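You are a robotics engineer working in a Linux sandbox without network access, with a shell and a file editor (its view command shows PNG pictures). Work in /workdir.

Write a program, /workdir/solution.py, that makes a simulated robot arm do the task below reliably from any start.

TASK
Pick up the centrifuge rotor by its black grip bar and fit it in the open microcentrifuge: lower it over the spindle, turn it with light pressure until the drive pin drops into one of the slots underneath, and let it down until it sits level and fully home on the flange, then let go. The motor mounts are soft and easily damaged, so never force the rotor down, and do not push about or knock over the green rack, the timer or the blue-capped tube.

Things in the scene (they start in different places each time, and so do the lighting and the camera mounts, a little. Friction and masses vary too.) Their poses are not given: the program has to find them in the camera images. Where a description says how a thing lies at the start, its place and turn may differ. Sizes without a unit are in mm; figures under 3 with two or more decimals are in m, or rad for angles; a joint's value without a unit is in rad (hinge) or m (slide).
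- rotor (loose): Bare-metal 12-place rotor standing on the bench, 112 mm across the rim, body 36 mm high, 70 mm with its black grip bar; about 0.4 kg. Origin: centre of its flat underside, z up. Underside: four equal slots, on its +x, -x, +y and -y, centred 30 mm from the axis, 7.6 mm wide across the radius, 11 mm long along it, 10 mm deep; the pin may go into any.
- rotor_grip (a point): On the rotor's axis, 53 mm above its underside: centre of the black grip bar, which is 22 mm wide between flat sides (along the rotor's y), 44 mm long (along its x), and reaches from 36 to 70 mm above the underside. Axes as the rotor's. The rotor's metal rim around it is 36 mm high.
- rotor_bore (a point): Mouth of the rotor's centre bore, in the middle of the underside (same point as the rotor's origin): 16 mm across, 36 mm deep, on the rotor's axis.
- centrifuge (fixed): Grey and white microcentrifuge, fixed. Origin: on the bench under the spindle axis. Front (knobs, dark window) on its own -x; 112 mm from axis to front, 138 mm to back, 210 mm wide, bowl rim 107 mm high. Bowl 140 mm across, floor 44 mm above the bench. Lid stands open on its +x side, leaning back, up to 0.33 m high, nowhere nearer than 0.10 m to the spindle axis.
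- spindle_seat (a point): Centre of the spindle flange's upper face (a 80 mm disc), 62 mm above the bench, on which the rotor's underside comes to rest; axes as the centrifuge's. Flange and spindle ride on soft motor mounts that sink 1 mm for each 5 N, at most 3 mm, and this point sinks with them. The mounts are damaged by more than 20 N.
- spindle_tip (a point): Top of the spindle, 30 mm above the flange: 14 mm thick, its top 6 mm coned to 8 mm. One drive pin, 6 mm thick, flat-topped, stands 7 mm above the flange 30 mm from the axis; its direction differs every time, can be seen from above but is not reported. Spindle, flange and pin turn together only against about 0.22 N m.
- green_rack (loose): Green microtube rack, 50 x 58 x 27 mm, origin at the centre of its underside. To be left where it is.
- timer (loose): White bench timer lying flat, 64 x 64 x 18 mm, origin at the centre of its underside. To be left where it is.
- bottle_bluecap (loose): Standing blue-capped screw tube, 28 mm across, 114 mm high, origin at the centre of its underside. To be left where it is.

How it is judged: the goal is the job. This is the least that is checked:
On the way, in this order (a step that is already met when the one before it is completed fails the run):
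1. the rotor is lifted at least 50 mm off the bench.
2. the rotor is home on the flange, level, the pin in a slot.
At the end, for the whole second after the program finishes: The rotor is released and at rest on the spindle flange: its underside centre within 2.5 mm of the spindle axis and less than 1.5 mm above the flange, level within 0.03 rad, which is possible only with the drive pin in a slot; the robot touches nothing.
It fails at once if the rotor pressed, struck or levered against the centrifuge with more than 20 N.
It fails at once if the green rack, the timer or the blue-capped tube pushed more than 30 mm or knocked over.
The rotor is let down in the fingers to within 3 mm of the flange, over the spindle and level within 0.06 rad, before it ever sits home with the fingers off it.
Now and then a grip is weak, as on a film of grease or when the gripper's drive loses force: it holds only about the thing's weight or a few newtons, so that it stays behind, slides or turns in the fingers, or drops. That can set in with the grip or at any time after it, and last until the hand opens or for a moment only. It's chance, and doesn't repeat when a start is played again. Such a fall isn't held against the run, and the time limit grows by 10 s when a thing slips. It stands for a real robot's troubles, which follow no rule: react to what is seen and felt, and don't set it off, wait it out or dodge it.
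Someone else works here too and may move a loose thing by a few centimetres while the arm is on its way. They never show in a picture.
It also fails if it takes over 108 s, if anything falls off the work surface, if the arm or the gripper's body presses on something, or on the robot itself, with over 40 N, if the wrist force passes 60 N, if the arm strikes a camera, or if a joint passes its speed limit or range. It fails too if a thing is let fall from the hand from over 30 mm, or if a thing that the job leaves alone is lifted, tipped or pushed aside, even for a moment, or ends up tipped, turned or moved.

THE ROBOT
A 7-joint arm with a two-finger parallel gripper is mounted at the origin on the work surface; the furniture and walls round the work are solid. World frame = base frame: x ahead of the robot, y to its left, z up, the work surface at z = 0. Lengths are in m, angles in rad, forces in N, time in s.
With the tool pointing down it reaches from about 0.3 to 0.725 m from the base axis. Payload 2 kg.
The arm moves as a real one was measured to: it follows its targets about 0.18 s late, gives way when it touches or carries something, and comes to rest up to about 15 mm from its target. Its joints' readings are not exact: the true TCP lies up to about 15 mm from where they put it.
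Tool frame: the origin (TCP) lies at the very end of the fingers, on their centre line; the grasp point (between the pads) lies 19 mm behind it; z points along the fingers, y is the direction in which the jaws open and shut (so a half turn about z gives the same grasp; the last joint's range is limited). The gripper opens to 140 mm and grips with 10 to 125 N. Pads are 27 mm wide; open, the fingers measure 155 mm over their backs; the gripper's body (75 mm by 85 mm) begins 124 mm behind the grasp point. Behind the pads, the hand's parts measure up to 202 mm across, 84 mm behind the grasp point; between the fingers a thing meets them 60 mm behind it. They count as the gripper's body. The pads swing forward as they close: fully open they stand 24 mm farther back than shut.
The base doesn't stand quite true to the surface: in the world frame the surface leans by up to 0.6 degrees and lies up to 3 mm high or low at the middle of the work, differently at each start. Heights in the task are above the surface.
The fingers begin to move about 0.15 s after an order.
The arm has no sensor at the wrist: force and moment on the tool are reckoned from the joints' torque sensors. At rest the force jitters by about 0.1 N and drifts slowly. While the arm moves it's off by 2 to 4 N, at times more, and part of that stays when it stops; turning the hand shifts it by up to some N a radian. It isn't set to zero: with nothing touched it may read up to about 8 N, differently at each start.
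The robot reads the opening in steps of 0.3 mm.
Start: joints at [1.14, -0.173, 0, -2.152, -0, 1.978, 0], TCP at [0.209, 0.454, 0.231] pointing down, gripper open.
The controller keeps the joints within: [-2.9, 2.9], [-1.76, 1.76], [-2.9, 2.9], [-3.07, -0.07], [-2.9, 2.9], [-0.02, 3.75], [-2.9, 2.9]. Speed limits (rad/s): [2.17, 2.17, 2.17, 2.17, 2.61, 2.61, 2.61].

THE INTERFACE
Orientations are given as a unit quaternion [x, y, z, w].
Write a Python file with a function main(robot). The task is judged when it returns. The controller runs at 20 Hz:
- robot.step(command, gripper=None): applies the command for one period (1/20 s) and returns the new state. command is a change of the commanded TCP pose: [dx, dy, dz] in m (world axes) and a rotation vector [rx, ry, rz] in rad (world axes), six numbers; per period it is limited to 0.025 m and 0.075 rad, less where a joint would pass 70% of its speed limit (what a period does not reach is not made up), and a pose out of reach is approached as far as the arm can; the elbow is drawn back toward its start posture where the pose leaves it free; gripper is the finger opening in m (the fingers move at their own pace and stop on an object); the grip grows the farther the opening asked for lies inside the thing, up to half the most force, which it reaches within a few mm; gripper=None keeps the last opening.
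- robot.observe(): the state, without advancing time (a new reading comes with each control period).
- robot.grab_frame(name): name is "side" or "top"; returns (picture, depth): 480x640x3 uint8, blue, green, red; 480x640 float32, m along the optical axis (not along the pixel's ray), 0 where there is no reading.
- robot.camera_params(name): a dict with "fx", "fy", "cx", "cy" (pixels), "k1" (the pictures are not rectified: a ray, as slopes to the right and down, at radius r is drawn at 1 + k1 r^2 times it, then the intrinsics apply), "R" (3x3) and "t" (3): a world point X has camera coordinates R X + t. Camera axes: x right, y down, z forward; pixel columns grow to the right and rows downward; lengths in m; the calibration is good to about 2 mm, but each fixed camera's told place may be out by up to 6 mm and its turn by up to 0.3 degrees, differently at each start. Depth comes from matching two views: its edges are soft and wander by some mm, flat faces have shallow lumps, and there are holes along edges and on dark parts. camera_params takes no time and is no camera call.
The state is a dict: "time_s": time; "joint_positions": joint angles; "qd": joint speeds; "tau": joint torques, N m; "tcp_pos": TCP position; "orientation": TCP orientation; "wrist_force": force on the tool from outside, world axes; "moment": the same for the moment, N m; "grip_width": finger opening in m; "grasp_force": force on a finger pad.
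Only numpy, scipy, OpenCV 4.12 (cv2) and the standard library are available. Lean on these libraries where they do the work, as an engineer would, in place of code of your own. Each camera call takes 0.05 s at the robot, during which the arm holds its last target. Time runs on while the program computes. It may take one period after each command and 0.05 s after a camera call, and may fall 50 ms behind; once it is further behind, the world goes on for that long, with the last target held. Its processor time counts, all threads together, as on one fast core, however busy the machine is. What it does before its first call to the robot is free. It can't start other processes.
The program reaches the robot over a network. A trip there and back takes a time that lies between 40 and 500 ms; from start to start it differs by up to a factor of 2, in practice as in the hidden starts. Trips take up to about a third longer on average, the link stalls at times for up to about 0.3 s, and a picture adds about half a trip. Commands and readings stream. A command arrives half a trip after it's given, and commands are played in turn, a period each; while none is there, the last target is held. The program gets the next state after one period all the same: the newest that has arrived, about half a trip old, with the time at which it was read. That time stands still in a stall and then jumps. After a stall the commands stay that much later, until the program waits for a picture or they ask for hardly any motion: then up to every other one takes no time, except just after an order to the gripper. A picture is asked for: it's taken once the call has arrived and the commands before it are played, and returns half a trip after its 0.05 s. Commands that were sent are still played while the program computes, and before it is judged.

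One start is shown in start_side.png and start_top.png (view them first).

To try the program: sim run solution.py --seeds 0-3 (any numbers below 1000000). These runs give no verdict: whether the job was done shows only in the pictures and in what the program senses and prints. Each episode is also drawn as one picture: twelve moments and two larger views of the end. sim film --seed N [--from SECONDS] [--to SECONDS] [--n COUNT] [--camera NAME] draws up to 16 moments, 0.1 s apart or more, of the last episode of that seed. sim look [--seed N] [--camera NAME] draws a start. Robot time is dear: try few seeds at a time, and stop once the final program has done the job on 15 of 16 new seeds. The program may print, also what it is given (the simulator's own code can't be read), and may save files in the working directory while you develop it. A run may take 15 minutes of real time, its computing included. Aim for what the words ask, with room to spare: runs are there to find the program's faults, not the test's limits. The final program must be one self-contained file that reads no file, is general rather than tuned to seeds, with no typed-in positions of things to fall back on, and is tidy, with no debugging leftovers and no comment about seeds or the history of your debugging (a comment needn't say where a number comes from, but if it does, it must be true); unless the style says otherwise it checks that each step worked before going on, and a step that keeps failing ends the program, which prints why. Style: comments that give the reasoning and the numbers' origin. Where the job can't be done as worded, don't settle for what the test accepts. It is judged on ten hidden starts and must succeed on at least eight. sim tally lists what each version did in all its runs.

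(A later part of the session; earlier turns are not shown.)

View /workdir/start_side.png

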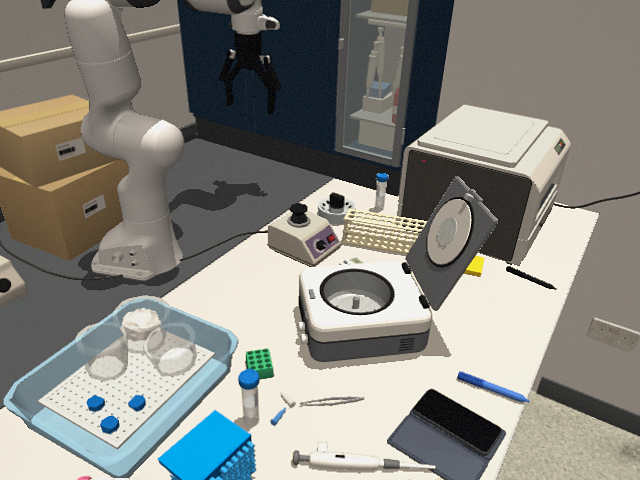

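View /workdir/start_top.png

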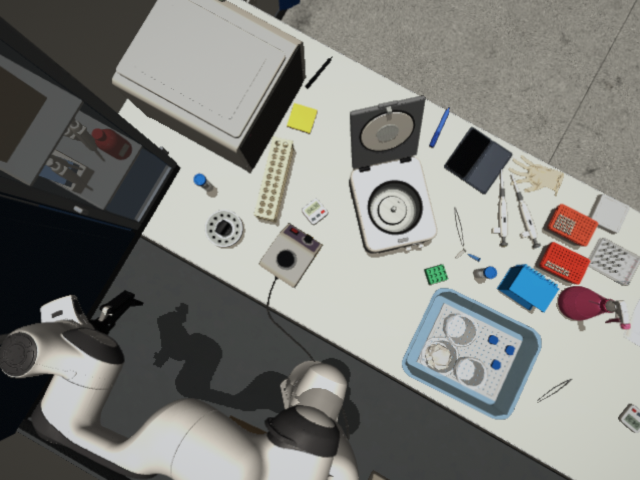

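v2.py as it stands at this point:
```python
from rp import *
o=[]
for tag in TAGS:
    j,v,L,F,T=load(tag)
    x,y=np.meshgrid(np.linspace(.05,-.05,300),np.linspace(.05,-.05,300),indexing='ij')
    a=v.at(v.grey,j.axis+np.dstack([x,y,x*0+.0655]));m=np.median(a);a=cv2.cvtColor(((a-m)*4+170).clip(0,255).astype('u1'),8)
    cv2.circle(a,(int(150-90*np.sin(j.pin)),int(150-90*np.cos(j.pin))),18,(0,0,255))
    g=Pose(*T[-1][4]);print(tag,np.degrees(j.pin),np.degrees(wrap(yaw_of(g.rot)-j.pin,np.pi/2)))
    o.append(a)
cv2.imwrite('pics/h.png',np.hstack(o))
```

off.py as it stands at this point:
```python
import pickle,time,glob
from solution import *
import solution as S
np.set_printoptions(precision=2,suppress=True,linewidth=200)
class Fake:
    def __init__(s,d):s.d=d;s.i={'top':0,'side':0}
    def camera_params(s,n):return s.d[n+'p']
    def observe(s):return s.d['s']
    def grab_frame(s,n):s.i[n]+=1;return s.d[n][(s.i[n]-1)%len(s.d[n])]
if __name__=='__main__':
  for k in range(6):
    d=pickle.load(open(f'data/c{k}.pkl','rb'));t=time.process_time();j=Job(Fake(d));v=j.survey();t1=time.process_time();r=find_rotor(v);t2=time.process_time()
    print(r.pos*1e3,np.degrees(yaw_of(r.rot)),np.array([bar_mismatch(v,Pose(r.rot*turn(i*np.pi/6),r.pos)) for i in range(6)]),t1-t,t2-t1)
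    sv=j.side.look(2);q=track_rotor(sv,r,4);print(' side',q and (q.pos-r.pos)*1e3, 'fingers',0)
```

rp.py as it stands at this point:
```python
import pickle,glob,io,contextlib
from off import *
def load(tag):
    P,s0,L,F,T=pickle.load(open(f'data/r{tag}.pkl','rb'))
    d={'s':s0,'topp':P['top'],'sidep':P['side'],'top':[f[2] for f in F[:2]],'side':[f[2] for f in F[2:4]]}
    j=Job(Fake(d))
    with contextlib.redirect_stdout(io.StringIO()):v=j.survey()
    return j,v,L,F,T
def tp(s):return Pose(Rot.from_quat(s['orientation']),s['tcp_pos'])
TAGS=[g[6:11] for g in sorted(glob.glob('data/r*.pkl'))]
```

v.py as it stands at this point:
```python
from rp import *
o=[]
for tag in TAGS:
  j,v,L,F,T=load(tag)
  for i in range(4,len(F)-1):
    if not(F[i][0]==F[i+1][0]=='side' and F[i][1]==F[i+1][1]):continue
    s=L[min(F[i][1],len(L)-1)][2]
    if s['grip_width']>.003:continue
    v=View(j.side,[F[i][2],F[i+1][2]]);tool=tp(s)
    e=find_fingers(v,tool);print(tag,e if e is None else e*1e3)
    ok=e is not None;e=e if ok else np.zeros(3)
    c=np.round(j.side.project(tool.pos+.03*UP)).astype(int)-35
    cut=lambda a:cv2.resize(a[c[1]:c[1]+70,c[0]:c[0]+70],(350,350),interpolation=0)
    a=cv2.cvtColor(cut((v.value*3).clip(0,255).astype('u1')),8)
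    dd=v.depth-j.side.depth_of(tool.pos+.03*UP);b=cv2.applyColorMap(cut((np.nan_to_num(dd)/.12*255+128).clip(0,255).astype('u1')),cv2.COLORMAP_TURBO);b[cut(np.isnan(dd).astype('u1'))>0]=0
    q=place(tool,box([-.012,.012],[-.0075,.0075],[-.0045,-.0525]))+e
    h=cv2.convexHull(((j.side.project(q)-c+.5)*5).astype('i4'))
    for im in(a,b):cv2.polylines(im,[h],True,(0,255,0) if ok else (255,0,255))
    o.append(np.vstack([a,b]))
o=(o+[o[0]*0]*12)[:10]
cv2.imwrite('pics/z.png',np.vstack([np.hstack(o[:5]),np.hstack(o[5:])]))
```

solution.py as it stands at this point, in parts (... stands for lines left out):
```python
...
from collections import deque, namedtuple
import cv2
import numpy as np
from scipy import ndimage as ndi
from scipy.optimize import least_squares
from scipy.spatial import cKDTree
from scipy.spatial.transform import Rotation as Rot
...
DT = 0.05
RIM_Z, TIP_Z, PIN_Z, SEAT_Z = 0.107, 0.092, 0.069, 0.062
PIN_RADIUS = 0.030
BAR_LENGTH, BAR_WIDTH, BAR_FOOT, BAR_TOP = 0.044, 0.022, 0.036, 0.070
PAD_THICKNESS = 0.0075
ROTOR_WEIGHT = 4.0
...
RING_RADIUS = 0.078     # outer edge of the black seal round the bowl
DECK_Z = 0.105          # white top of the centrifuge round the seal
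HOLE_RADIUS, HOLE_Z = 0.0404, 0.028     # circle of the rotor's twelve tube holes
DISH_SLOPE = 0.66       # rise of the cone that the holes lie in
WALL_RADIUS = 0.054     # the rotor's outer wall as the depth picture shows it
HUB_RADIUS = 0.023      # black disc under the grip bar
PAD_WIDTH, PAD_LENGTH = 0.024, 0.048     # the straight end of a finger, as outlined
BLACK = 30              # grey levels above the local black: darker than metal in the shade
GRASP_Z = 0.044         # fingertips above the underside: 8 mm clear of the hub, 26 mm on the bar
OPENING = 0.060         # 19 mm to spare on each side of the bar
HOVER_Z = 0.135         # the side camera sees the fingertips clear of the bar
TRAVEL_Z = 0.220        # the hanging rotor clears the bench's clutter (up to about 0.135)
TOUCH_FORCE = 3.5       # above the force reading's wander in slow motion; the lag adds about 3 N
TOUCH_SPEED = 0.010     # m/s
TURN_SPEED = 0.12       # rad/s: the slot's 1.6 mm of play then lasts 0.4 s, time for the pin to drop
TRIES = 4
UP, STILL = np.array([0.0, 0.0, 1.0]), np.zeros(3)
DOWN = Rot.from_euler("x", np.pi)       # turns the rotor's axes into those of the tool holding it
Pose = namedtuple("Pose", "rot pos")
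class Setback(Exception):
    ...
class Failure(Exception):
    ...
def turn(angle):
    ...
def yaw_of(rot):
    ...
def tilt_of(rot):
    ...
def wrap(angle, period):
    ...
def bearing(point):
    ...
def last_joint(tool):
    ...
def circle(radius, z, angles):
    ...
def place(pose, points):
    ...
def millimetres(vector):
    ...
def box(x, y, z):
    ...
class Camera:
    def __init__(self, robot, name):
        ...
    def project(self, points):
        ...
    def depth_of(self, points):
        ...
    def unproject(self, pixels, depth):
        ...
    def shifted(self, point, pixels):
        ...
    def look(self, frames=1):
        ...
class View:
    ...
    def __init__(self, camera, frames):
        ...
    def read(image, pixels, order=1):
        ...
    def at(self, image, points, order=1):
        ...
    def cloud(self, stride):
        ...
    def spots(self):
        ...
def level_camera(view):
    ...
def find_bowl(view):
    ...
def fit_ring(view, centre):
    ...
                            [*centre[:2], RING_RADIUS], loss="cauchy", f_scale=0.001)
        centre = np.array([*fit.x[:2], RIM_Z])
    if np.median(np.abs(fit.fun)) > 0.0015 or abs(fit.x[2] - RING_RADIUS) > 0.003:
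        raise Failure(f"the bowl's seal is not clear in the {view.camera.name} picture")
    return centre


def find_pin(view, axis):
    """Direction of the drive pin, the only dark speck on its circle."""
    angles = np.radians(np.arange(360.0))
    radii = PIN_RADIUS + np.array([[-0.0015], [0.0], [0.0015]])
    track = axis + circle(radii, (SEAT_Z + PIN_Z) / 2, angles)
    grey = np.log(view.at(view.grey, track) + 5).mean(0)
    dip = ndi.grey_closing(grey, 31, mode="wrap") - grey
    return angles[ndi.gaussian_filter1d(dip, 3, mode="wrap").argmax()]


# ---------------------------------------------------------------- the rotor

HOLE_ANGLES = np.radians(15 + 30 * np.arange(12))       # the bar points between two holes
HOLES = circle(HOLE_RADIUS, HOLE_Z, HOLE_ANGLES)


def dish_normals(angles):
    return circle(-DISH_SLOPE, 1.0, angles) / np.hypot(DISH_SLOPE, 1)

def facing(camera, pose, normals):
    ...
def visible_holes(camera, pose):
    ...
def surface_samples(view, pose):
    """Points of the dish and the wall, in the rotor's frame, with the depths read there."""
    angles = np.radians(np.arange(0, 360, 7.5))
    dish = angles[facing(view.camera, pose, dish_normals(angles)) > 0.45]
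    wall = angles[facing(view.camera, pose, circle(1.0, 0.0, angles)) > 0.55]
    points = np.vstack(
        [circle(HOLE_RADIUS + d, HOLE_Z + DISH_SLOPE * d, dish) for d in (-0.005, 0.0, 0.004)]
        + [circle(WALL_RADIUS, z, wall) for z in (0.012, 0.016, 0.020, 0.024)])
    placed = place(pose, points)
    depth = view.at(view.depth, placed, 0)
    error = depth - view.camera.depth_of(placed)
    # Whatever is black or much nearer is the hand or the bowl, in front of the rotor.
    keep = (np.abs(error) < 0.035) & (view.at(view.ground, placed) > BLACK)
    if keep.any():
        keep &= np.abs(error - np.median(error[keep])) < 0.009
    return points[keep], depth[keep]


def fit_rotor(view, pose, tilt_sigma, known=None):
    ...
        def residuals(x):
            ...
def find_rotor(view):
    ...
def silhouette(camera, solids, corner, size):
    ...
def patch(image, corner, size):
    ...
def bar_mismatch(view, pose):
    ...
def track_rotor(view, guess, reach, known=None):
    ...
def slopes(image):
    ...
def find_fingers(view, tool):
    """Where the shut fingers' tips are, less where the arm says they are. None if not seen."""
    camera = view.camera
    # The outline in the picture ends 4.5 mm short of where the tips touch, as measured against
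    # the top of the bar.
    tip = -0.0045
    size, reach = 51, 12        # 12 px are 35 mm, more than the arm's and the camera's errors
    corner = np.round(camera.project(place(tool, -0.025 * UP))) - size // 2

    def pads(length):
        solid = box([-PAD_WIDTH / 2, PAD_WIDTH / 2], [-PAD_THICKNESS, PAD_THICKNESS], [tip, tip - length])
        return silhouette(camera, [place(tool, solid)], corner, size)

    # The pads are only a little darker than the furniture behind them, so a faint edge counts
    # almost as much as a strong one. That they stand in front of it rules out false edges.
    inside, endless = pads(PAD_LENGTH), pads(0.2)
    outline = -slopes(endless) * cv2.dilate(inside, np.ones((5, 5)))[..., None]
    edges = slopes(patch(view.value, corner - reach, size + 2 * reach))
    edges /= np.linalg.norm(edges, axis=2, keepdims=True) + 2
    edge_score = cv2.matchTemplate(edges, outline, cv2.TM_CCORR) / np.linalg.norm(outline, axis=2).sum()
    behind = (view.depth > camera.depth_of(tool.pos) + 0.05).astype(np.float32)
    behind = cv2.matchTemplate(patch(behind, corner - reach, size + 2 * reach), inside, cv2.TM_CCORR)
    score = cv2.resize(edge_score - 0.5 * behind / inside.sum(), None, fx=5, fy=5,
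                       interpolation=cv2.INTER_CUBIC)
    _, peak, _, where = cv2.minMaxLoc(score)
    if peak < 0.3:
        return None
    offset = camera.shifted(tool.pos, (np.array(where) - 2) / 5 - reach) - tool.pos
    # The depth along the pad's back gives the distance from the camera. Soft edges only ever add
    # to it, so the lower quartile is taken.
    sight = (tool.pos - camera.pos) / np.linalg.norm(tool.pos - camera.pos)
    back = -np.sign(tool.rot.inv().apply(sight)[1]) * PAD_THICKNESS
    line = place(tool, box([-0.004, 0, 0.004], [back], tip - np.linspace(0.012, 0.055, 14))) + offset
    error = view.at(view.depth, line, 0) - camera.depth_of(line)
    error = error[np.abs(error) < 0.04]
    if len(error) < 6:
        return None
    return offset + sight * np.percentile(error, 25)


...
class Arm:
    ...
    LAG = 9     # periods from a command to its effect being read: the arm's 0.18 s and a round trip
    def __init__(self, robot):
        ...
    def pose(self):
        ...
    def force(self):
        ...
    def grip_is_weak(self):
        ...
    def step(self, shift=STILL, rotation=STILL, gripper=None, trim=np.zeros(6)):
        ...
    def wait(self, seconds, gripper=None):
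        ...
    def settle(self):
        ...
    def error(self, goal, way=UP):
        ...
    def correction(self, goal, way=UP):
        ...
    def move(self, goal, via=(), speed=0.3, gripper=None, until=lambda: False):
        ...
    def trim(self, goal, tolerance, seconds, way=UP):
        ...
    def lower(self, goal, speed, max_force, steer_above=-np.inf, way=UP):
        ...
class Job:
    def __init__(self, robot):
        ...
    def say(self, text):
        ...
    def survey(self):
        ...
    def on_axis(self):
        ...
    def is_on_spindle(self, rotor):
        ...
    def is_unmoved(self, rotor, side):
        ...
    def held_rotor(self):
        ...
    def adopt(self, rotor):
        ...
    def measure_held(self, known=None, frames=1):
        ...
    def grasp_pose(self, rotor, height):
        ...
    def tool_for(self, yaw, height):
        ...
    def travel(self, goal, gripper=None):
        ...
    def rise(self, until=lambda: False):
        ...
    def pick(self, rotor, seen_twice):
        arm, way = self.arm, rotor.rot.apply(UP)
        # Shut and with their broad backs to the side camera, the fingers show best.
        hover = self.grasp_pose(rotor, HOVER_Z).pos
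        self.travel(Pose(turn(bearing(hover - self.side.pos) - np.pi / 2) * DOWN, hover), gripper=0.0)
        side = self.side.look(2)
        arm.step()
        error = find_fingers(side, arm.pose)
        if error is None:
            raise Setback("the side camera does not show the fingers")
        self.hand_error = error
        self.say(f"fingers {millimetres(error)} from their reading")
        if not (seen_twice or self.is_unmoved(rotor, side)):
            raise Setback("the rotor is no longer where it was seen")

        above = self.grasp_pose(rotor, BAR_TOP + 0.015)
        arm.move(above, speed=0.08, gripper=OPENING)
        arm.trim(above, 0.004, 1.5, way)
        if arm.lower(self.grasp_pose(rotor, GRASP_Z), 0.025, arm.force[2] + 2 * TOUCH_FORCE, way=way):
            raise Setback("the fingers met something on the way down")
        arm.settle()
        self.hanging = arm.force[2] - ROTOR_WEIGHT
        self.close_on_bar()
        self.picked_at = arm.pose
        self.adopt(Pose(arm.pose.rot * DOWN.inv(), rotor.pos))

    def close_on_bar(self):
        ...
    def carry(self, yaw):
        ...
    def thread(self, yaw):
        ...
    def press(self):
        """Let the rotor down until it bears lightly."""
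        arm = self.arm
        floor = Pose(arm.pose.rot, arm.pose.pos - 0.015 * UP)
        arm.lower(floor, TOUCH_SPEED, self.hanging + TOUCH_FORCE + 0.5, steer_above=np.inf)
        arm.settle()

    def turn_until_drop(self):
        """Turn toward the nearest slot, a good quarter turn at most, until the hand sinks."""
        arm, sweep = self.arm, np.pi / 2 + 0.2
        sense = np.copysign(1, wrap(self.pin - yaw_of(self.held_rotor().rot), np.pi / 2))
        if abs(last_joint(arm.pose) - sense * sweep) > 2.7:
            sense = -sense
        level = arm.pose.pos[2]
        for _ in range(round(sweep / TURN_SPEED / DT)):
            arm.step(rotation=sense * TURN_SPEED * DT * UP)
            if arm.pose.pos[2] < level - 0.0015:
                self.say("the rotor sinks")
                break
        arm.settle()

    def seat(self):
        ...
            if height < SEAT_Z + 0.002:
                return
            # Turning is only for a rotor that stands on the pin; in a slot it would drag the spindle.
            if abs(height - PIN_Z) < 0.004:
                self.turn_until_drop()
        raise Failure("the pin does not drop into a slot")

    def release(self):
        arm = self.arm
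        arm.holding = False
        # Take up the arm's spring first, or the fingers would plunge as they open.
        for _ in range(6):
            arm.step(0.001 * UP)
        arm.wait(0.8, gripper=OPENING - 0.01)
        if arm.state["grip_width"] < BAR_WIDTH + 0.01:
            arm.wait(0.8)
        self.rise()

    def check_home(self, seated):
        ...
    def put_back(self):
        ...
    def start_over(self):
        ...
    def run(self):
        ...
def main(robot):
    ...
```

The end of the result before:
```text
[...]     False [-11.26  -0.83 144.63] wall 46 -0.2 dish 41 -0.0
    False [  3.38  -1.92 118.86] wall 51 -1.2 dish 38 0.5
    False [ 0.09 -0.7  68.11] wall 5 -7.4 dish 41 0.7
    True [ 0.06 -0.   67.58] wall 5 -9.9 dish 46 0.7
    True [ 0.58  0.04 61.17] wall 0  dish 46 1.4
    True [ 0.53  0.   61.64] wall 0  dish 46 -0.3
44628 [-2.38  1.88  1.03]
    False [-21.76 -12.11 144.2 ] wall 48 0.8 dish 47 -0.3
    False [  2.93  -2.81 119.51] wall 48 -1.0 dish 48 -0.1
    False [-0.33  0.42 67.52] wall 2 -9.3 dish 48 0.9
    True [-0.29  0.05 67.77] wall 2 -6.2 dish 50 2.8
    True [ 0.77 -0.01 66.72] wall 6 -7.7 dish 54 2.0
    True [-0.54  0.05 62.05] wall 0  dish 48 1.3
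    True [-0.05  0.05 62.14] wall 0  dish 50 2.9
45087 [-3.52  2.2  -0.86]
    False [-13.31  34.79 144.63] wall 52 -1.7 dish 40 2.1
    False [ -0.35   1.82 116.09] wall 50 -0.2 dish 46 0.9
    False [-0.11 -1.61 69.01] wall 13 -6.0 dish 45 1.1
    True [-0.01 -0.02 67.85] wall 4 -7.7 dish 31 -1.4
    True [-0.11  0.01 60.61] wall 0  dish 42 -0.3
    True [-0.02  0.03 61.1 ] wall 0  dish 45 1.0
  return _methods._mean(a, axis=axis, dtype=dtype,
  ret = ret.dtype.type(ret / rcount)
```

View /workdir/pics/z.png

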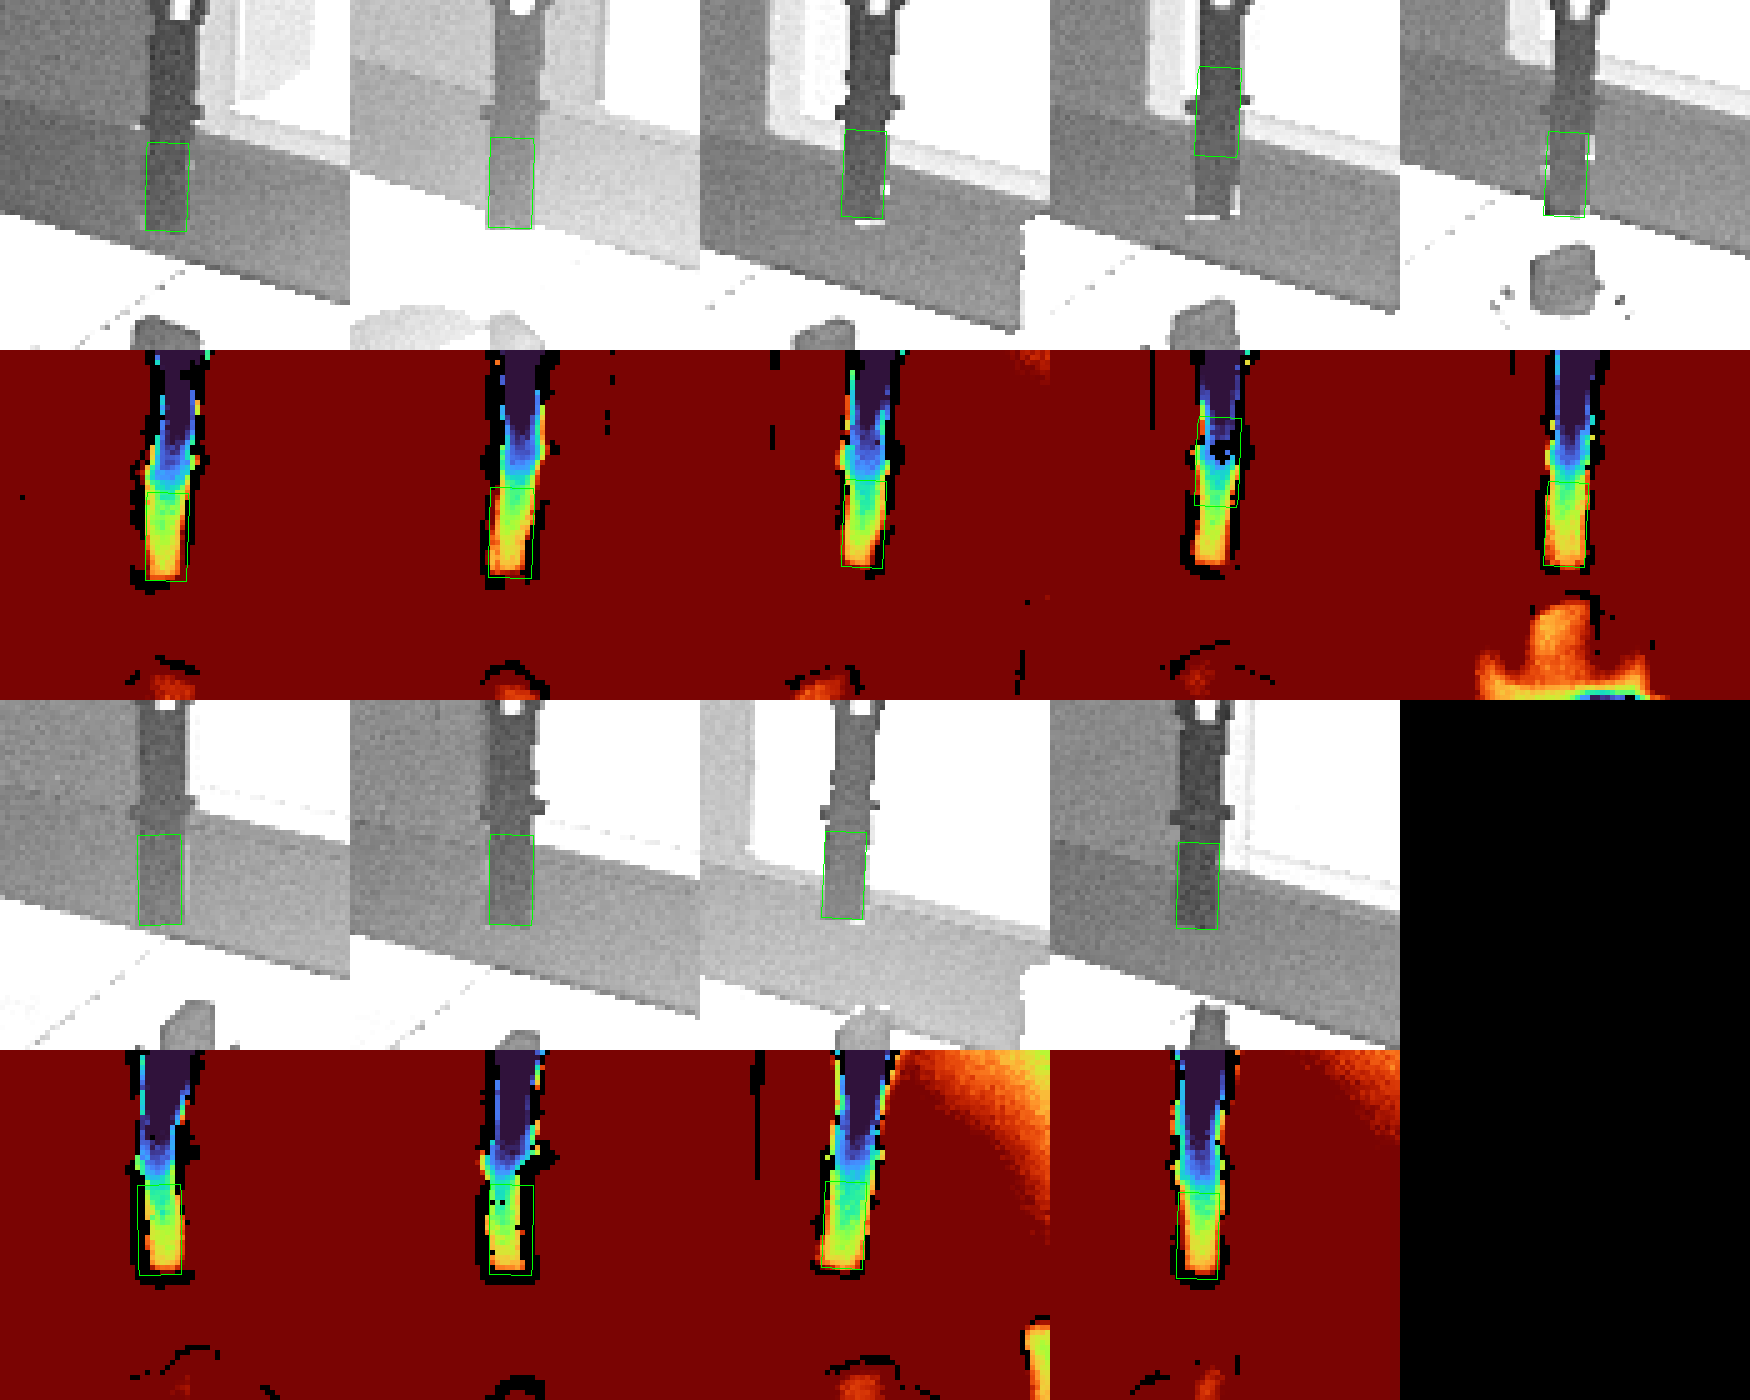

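```bash
cd /workdir; python3 - <<'E'
s=open('solution.py').read()
a=s.index("    def pads(length):");b=s.index("    _, peak, _, where")
s=s[:a]+'''    def pads(start, end):
        solid = box([-PAD_WIDTH / 2, PAD_WIDTH / 2], [-PAD_THICKNESS, PAD_THICKNESS], tip + np.array([start, end]))
        return silhouette(camera, [place(tool, solid)], corner, size)

    def search(image, template):
        return cv2.matchTemplate(patch(image, corner - reach, size + 2 * reach), template, cv2.TM_CCORR)

    # The pads are only a little darker than the furniture behind them, so a faint edge counts
    # almost as much as a strong one.
    inside, beyond = pads(0, -PAD_LENGTH), pads(0.010, 0.022)
    outline = -slopes(pads(0, -0.2)) * cv2.dilate(inside, np.ones((5, 5)))[..., None]
    edges = slopes(view.value)
    edges /= np.linalg.norm(edges, axis=2, keepdims=True) + 2
    score = sum(search(edges[..., k].copy(), outline[..., k].copy()) for k in (0, 1))
    score /= np.linalg.norm(outline, axis=2).sum()
    # Depth rules out false edges: nothing far shows inside the pads, nothing near beyond their tips.
    limit = camera.depth_of(tool.pos) + 0.04
    score -= 0.5 * search(np.float32(view.depth > limit), inside / inside.sum())
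    score -= 0.7 * search(np.float32(view.depth < limit), beyond / beyond.sum())
    score = cv2.resize(score, None, fx=5, fy=5, interpolation=cv2.INTER_CUBIC)
'''+s[b:]
s=s.replace("if peak < 0.3:","if peak < 0.25:")
s=s.replace('''    if len(error) < 6:
        return None
    return offset + sight * np.percentile(error, 25)''','''    if len(error) < 6:
        return None
    offset += sight * np.percentile(error, 25)
    return offset if np.linalg.norm(offset) < 0.035 else None''')
s=s.replace("size, reach = 51, 12 ","size, reach = 61, 12 ")
a=s.index("def find_pin");b=s.index("# ---------------------------------------------------------------- the rotor")
s=s[:a]+'''def find_pin(view, axis):
    """Direction of the drive pin, a dark speck on its circle."""
    angles = np.radians(np.arange(360.0))

    def specks(radius):
        track = axis + circle(radius + np.array([[-0.0015], [0.0], [0.0015]]), (SEAT_Z + PIN_Z) / 2, angles)
        grey = np.log(view.at(view.grey, track) + 5).mean(0)
        return ndi.gaussian_filter1d(ndi.grey_closing(grey, 51, mode="wrap") - grey, 3, mode="wrap")

    # The spindle's shadow may reach the circle too, but unlike the pin it also shows further in.
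    return angles[(specks(PIN_RADIUS) - specks(PIN_RADIUS - 0.009)).argmax()]


'''+s[b:]
s=s.replace('''    points = np.vstack(
        [circle(HOLE_RADIUS + d, HOLE_Z + DISH_SLOPE * d, dish) for d in (-0.005, 0.0, 0.004)]
        + [circle(WALL_RADIUS, z, wall) for z in (0.012, 0.016, 0.020, 0.024)])
''','''    rings = [circle(HOLE_RADIUS + d, HOLE_Z + DISH_SLOPE * d, dish) for d in (-0.005, 0.0, 0.004)]
    if pose.pos[2] > RIM_Z:     # lower down the bowl or the clutter may hide the wall
        rings += [circle(WALL_RADIUS, z, wall) for z in (0.012, 0.016, 0.020, 0.024)]
    points = np.vstack(rings)
''')
a=s.index("    def turn_until_drop");b=s.index("    def release(self")
s=s[:a]+'''    def turn_until_drop(self, sense):
        """Turn a good quarter turn at most, until the hand sinks. Returns the way it turned."""
        arm, sweep = self.arm, np.pi / 2 + 0.2
        if abs(last_joint(arm.pose) - sense * sweep) > 2.7:
            sense = -sense
        # The hand also creeps down a little as it turns, so only the last second counts.
        heights = deque([arm.pose.pos[2]], round(1 / DT))
        for _ in range(round(sweep / TURN_SPEED / DT)):
            arm.step(rotation=sense * TURN_SPEED * DT * UP)
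            heights.append(arm.pose.pos[2])
            if heights[0] - heights[-1] > 0.0012:
                self.say("the rotor sinks")
                break
        arm.settle()
        return sense

    def seat(self):
        sense = np.copysign(1, wrap(self.pin - yaw_of(self.held_rotor().rot), np.pi / 2))
        for _ in range(TRIES + 1):
            self.press()
            height = self.measure_held(self.on_axis()).pos[2]
            if height < SEAT_Z + 0.002:
                return
            # Turning is only for a rotor that stands on the pin; in a slot it would drag the spindle.
            if abs(height - PIN_Z) < 0.004:
                sense = self.turn_until_drop(sense)
        raise Failure("the pin does not drop into a slot")

'''+s[b:]
open('solution.py','w').write(s)
E
sed -i 's/e=find_fingers(v,tool);print(tag,e if e is None else e\*1e3)/e=find_fingers(v,tool);print(tag,e if e is None else e*1e3,[find_fingers(View(j.side,[F[k][2]]),tool)*1e3 for k in(i,i+1)])/' v.py; python3 v.py; python3 v2.py; python3 off.py | grep pin; cat > v4.py <<'E'
from rp import *
for tag in TAGS:
  j,v,L,F,T=load(tag)
  for i in range(4,len(F)):
    s=L[min(F[i][1],len(L)-1)][2]
    if F[i][0]!='side' or s['grip_width']>.003:continue
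    v=View(j.side,[F[i][2]]);tool=tp(s);e=find_fingers(v,tool)
    if e is None:continue
    o=[]
    for z in np.arange(.01,.16,.01):
        line=place(tool,box([-.003,0,.003],[0],[-z-.003,-z,-z+.003]))+e
        o.append(np.nanmedian(v.at(v.depth,line,0)-j.side.depth_of(line)))
    print(tag,(np.array(o)*1e3).round(0))
E
python3 v4.py 2>/dev/null
```

```text
42203 [-6.24  3.74 -6.3 ] [array([-6.23,  3.03, -6.61]), array([-6.23,  4.9 , -6.83])]
42873 [-10.18   5.75  -6.26] [array([-10.75,   6.09,  -6.45]), array([-10.12,   4.34,  -6.83])]
43710 [-7.23  0.8   3.96] [array([-7.32, -1.04,  4.82]), array([-7.11,  3.34,  2.78])]
43710 [-6.97  5.7   1.62] [array([-7.05,  3.36,  2.72]), array([-6.96,  5.8 ,  1.57])]
43710 [-6.96  7.87 -2.1 ] [array([-6.4 ,  6.8 , -1.55]), array([-6.94,  8.44, -2.39])]
43934 [-11.33   1.3   -1.67] [array([-11.34,  -0.02,  -1.02]), array([-11.3 ,   5.1 ,  -4.14])]
43934 [-9.6  4.6 -2. ] [array([-9.68,  0.57, -0.09]), array([-9.61,  4.23, -1.83])]
44628 [-20.34   0.24   3.33] [array([-20.41,  -0.93,   3.86]), array([-20.89,   0.75,   3.09])]
45087 [-18.79   2.29  -6.74] [array([-18.18,   2.63,  -6.89]), array([-18.96,  -1.08,  -1.93])]
42203 247.0 0.22113383778900608
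42873 250.00000000000003 0.9442505725588773
43710 289.0 2.9756566042178014
43934 155.0 -0.4518728899009767
44628 47.0 18.797001765039376
45087 59.00000000000001 0.81620968170449
  0.0 s  spindle at (538.1, -292.2) mm, pin at 182 deg
  0.0 s  spindle at (445.3, -264.3) mm, pin at 288 deg
  0.0 s  spindle at (454.1, -259.5) mm, pin at 175 deg
  0.0 s  spindle at (526.6, -271.3) mm, pin at 107 deg
  0.0 s  spindle at (501.8, -206.4) mm, pin at 59 deg
  0.0 s  spindle at (636.1, -186.7) mm, pin at 15 deg
42203 [ -0.  -1.  -8.  -2.  nan -17. -35. -33. -36. -41. -41. -45. -50. -49. -39.]
42203 [ -4.  -7.  -7.  -7.  -9. -19. -27. -30. -33. -39. -37. -35. -43. -51. -41.]
42873 [ -1.  -4.  -4.  -5.  -8.  -8. -26. -33. -37. -39. -40. -48. -60. -56. -43.]
42873 [  5.  -4.  -4.  -8. -10. -10. -21. -25. -28. -36. -43. -48. -53. -59. -42.]
43710 [  6.   0.  -5.  -8.  -6. -14. -21. -25. -29. -30. -35. -40. -46. -45. -29.]
43710 [  8.  -3.  -3.  -7.  -8. -22. -24. -27. -33. -34. -37.  nan -45. -51. -37.]
43710 [  1.  -5.  -5.  -4.  -9. -15.  nan -29. -30. -33. -42. -47. -54. -53. -43.]
43710 [ -0.  -3.  -6.  -8. -12. -18. -25. -32. -37. -37. -42. -51. -56. -59. -50.]
43710 [ -1.  -3.  -7.  -8.  -7. -10. -28. -36. -38. -43. -47. -49. -56. -63. -46.]
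43710 [ -3.   1.   0.  -5.  -8. -15. -34. -36. -42. -48. -49. -46. -54. -60. -50.]
43934 [  1.  -2.  -4.  -8.  -9. -14. -24. -33. -35. -44. -48. -49. -51. -56. -39.]
43934 [ 12.  -2.  -1.  -5.  -9. -19. -31. -40. -39. -43. -50. -50. -50. -56. -42.]
43934 [  5.   2.  -2.   1.   3.  -6. -30. -33. -37. -42. -43. -48. -53. -57. -43.]
43934 [  6.  -3.  -8.  -2.  -3.  -8. -27. -38. -42. -44. -46. -50. -56. -61. -49.]
44628 [ -2.  -5.  -8.  -7.  -7.  -9. -18. -18. -23. -23. -26. -32. -37. -49. -40.]
44628 [ -2.  -6.  -8.  -9.  -7. -15. -26. -27. -26. -35. -39. -39. -47. -47. -36.]
45087 [  3.  -0.  -3.  -3.  -7.  -6. -27. -31. -32. -37. -43. -44. -54. -54. -46.]
45087 [  6.   3.  -1.  -5.  -9. -20. -29. -34. -35. -36. -39. -43. -54. -52. -40.]
```

```bash
cd /workdir; cat > v2.py <<'E'
from rp import *
j,v,L,F,T=load('44628')
x,y=np.meshgrid(np.linspace(.05,-.05,500),np.linspace(.05,-.05,500),indexing='ij')
a=v.at(v.grey,j.axis+np.dstack([x,y,x*0+.0655]));b=v.at(v.spottiness,j.axis+np.dstack([x,y,x*0+.0655]))*800
o=np.hstack([a,b]).clip(0,255).astype('u1')
cv2.circle(o,(750,250),150,255)
cv2.imwrite('pics/h.png',o)
E
python3 v2.py
```

View /workdir/pics/h.png

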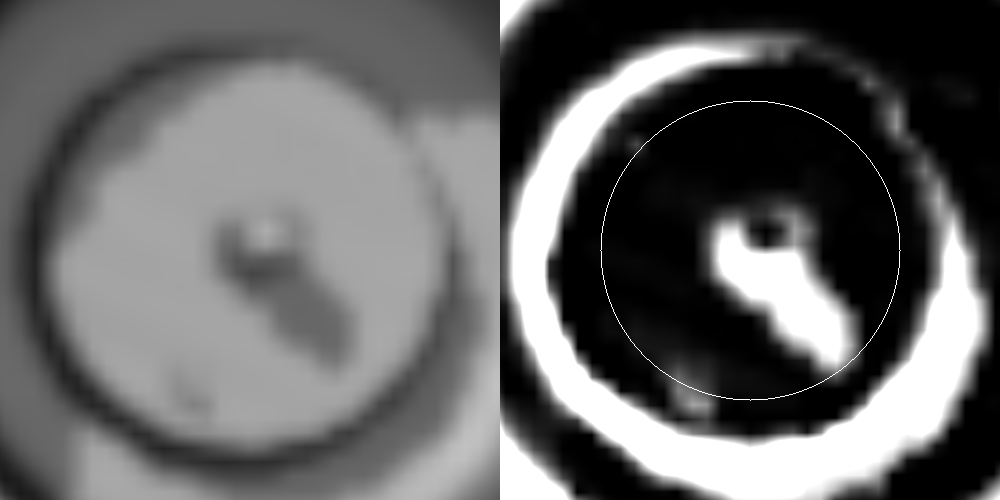

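```bash
cd /workdir; python3 - <<'E'
s=open('solution.py').read()
s=s.replace('''        grey = np.log(view.at(view.grey, track) + 5).mean(0)
        return ndi.gaussian_filter1d(ndi.grey_closing(grey, 51, mode="wrap") - grey, 3, mode="wrap")
''','''        return ndi.gaussian_filter1d(view.at(view.spottiness, track).mean(0), 3, mode="wrap")
''')
s=s.replace("        side = self.side.look(2)\n        arm.step()","        side = self.side.look(3)\n        arm.step()")
open('solution.py','w').write(s)
E
python3 off.py | grep pin; python3 - <<'E'
from rp import *
for tag in TAGS:
    j,v,L,F,T=load(tag);g=Pose(*T[-1][4]);print(tag,np.degrees(j.pin),np.degrees(wrap(yaw_of(g.rot)-j.pin,np.pi/2)))
E
cat > drop.py <<'E'

# test only: lose the rotor, or misjudge it, at a chosen moment
_done=[False]
_step=Arm.step
_init=Job.__init__
_J=[]
def _i(self,robot):
    _init(self,robot);_J.append(self);self.mode=MODES.get('%05d'%(abs(robot.camera_params('top')['t'][1])*1e5));print('MODE',self.mode)
Job.__init__=_i
def _s(self,shift=STILL,rotation=STILL,gripper=None,trim=np.zeros(6)):
    j=_J[0]
    if self.holding and not _done[0] and j.in_hand is not None:
        p=j.held_rotor().pos;d=np.linalg.norm((p-j.axis)[:2]);m=j.mode
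        if (m=='vortex' and p[1]<.17) or (m=='deck' and d<.2) or (m=='bowl' and d<.03 and p[2]<.15) or (m=='spindle' and d<.01 and p[2]<.105) or (m=='lift' and p[2]>.08):
            _done[0]=True;print('DROP',p-j.axis)
            for g in(.04,.04,.04,.04,.04,0.):_step(self,shift,rotation,g,trim)
            gripper=0.
    _step(self,shift,rotation,gripper,trim)
Arm.step=_s
_mh=Job.measure_held
def _m(self,known=None,frames=1):
    r=_mh(self,known,frames)
    if self.mode=='miss' and frames==2 and not _done[0]:
        _done[0]=True;self.adopt(Pose(r.rot,r.pos+[0.002,.007,-.005]))
    return r
Job.measure_held=_m
MODES={'42203':'vortex','42873':'bowl','45087':'spindle','42364':'miss','43534':'deck'}
E
mv data/r*.pkl old/; cat solution.py tail.py drop.py > dev.py; sim run dev.py --seeds 4,5,6,7,10
```

```text
  0.0 s  spindle at (538.1, -292.2) mm, pin at 182 deg
  0.0 s  spindle at (445.3, -264.3) mm, pin at 288 deg
  0.0 s  spindle at (454.1, -259.5) mm, pin at 175 deg
  0.0 s  spindle at (526.6, -271.3) mm, pin at 107 deg
  0.0 s  spindle at (501.8, -206.4) mm, pin at 59 deg
  0.0 s  spindle at (636.1, -186.7) mm, pin at 14 deg
42203 247.0 0.22113383778900608
42873 250.00000000000003 0.9442505725588773
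43710 289.0 2.9756566042178014
43934 155.0 -0.4518728899009767
44628 156.0 -0.20299823496061187
45087 59.00000000000001 0.81620968170449
seed 4: ran (60.63 s, 0.08 s of it while the program computed)
  peaks (forces smoothed over 0.04 s; joint_speed as a share of its limit): {'wrist_N': 7.47, 'joint_speed': 0.5}
  printed:
    MODE spindle
      0.0 s  spindle at (501.8, -206.4) mm, pin at 59 deg
      0.0 s  rotor at (452.7, 354.6, 0.0) mm, leaning 0.00 rad
      4.4 s  fingers (-18.8, 3.3, -6.6) mm from their reading
     11.0 s  closed to 19.1 mm with 65 N
     16.9 s  rotor (-13.0, 35.5, 144.6) mm from the spindle's foot, leaning 0.020 rad
     19.5 s  rotor (-1.4, 2.0, 115.8) mm from the spindle's foot, leaning 0.011 rad
    DROP [0.00176982 0.00036749 0.10459274]
     22.4 s  the rotor slipped out of the fingers
     27.9 s  rotor at (503.5, -205.2, 64.8) mm, leaning 0.14 rad
     33.2 s  fingers (-10.4, 10.8, -5.8) mm from their reading
     40.2 s  closed to 19.4 mm with 64 N
     41.0 s  rotor (1.0, 0.0, 66.4) mm from the spindle's foot, leaning 0.117 rad
     54.9 s  the rotor sinks
     55.8 s  rotor (1.2, -0.1, 63.2) mm from the spindle's foot, leaning 0.083 rad
     58.7 s  the rotor is home and released, (0.4, -0.0, 60.9) mm from the spindle's foot, leaning 0.020 rad
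    tag 45087
seed 5: ran (24.8 s, 0.07 s of it while the program computed)
  peaks (forces smoothed over 0.04 s; joint_speed as a share of its limit): {'wrist_N': 6.92, 'joint_speed': 0.49}
  printed:
    MODE deck
      0.0 s  spindle at (636.1, -186.7) mm, pin at 14 deg
      0.0 s  rotor at (424.8, 230.9, 0.0) mm, leaning 0.00 rad
      5.4 s  fingers (-10.2, 3.8, -4.2) mm from their reading
     11.0 s  closed to 19.4 mm with 65 N
    DROP [-0.12855642  0.14626056  0.18194864]
     16.0 s  the rotor slipped out of the fingers
    stopped: the top picture shows no rotor with its bar up
    tag 43534
seed 6: ran (45.25 s, 0.08 s of it while the program computed)
  peaks (forces smoothed over 0.04 s; joint_speed as a share of its limit): {'wrist_N': 4.9, 'joint_speed': 0.22}
  printed:
    MODE miss
      0.0 s  spindle at (500.6, -251.0) mm, pin at 45 deg
      0.0 s  rotor at (392.8, 250.4, -0.0) mm, leaning 0.00 rad
      5.2 s  fingers (-6.9, 1.6, -7.7) mm from their reading
     11.3 s  closed to 19.4 mm with 64 N
     17.5 s  rotor (-4.9, 9.5, 146.4) mm from the spindle's foot, leaning 0.016 rad
     20.0 s  rotor (6.2, -0.3, 119.7) mm from the spindle's foot, leaning 0.004 rad
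     26.7 s  rotor (0.5, -8.6, 89.3) mm from the spindle's foot, leaning 0.006 rad
     26.7 s  the bore missed the spindle
     27.1 s  rotor (0.3, -9.4, 90.0) mm from the spindle's foot, leaning 0.004 rad
     36.4 s  rotor (0.3, 2.5, 65.3) mm from the spindle's foot, leaning 0.017 rad
     37.1 s  rotor (0.1, 0.0, 67.2) mm from the spindle's foot, leaning 0.021 rad
     39.1 s  the rotor sinks
     40.1 s  rotor (-0.6, 0.1, 60.2) mm from the spindle's foot, leaning 0.031 rad
     43.1 s  the rotor is home and released, (-0.2, 0.0, 61.0) mm from the spindle's foot, leaning 0.015 rad
    tag 42364
seed 7: ran (21.35 s, 0.07 s of it while the program computed)
  peaks (forces smoothed over 0.04 s; joint_speed as a share of its limit): {'wrist_N': 7.73, 'joint_speed': 0.36}
  printed:
    MODE vortex
      0.0 s  spindle at (435.8, -252.8) mm, pin at 247 deg
      0.0 s  rotor at (443.1, 288.7, -0.0) mm, leaning 0.00 rad
      4.8 s  fingers (-6.2, 2.7, -5.8) mm from their reading
     10.3 s  closed to 19.4 mm with 64 N
    DROP [0.00547013 0.41982803 0.1693447 ]
     14.7 s  the rotor slipped out of the fingers
    stopped: the top picture shows no rotor with its bar up
    tag 42203
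seed 10: ran (39.41 s, 0.08 s of it while the program computed)
  peaks (forces smoothed over 0.04 s; joint_speed as a share of its limit): {'wrist_N': 6.28, 'joint_speed': 0.42}
  printed:
    MODE bowl
      0.0 s  spindle at (516.4, -267.1) mm, pin at 250 deg
      0.0 s  rotor at (412.0, 268.9, -0.0) mm, leaning 0.00 rad
      4.6 s  fingers (-10.2, 6.9, -6.8) mm from their reading
     10.7 s  closed to 19.4 mm with 65 N
    DROP [-0.0151104   0.0040887   0.14927782]
     16.5 s  the rotor slipped out of the fingers
     22.0 s  rotor at (517.5, -267.2, 63.5) mm, leaning 0.06 rad
     27.9 s  fingers (-2.5, 10.8, -1.5) mm from their reading
     34.6 s  closed to 19.7 mm with 64 N
     35.4 s  rotor (-0.1, 0.1, 64.9) mm from the spindle's foot, leaning 0.083 rad
     36.0 s  rotor (-0.1, 0.1, 64.9) mm from the spindle's foot, leaning 0.089 rad
     36.6 s  rotor (-0.1, 0.1, 64.8) mm from the spindle's foot, leaning 0.091 rad
     37.3 s  rotor (-0.1, 0.1, 64.9) mm from the spindle's foot, leaning 0.089 rad
     38.0 s  rotor (-0.2, 0.1, 64.8) mm from the spindle's foot, leaning 0.092 rad
    stopped: the pin does not drop into a slot
    tag 42873
seed 4 drawn, picture: /workdir/pics/film_31_4.png
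seed 5 drawn, picture: /workdir/pics/film_31_5.png
seed 6 drawn, picture: /workdir/pics/film_31_6.png
seed 7 drawn, picture: /workdir/pics/film_31_7.png
seed 10 drawn, picture: /workdir/pics/film_31_10.png
5 run
```

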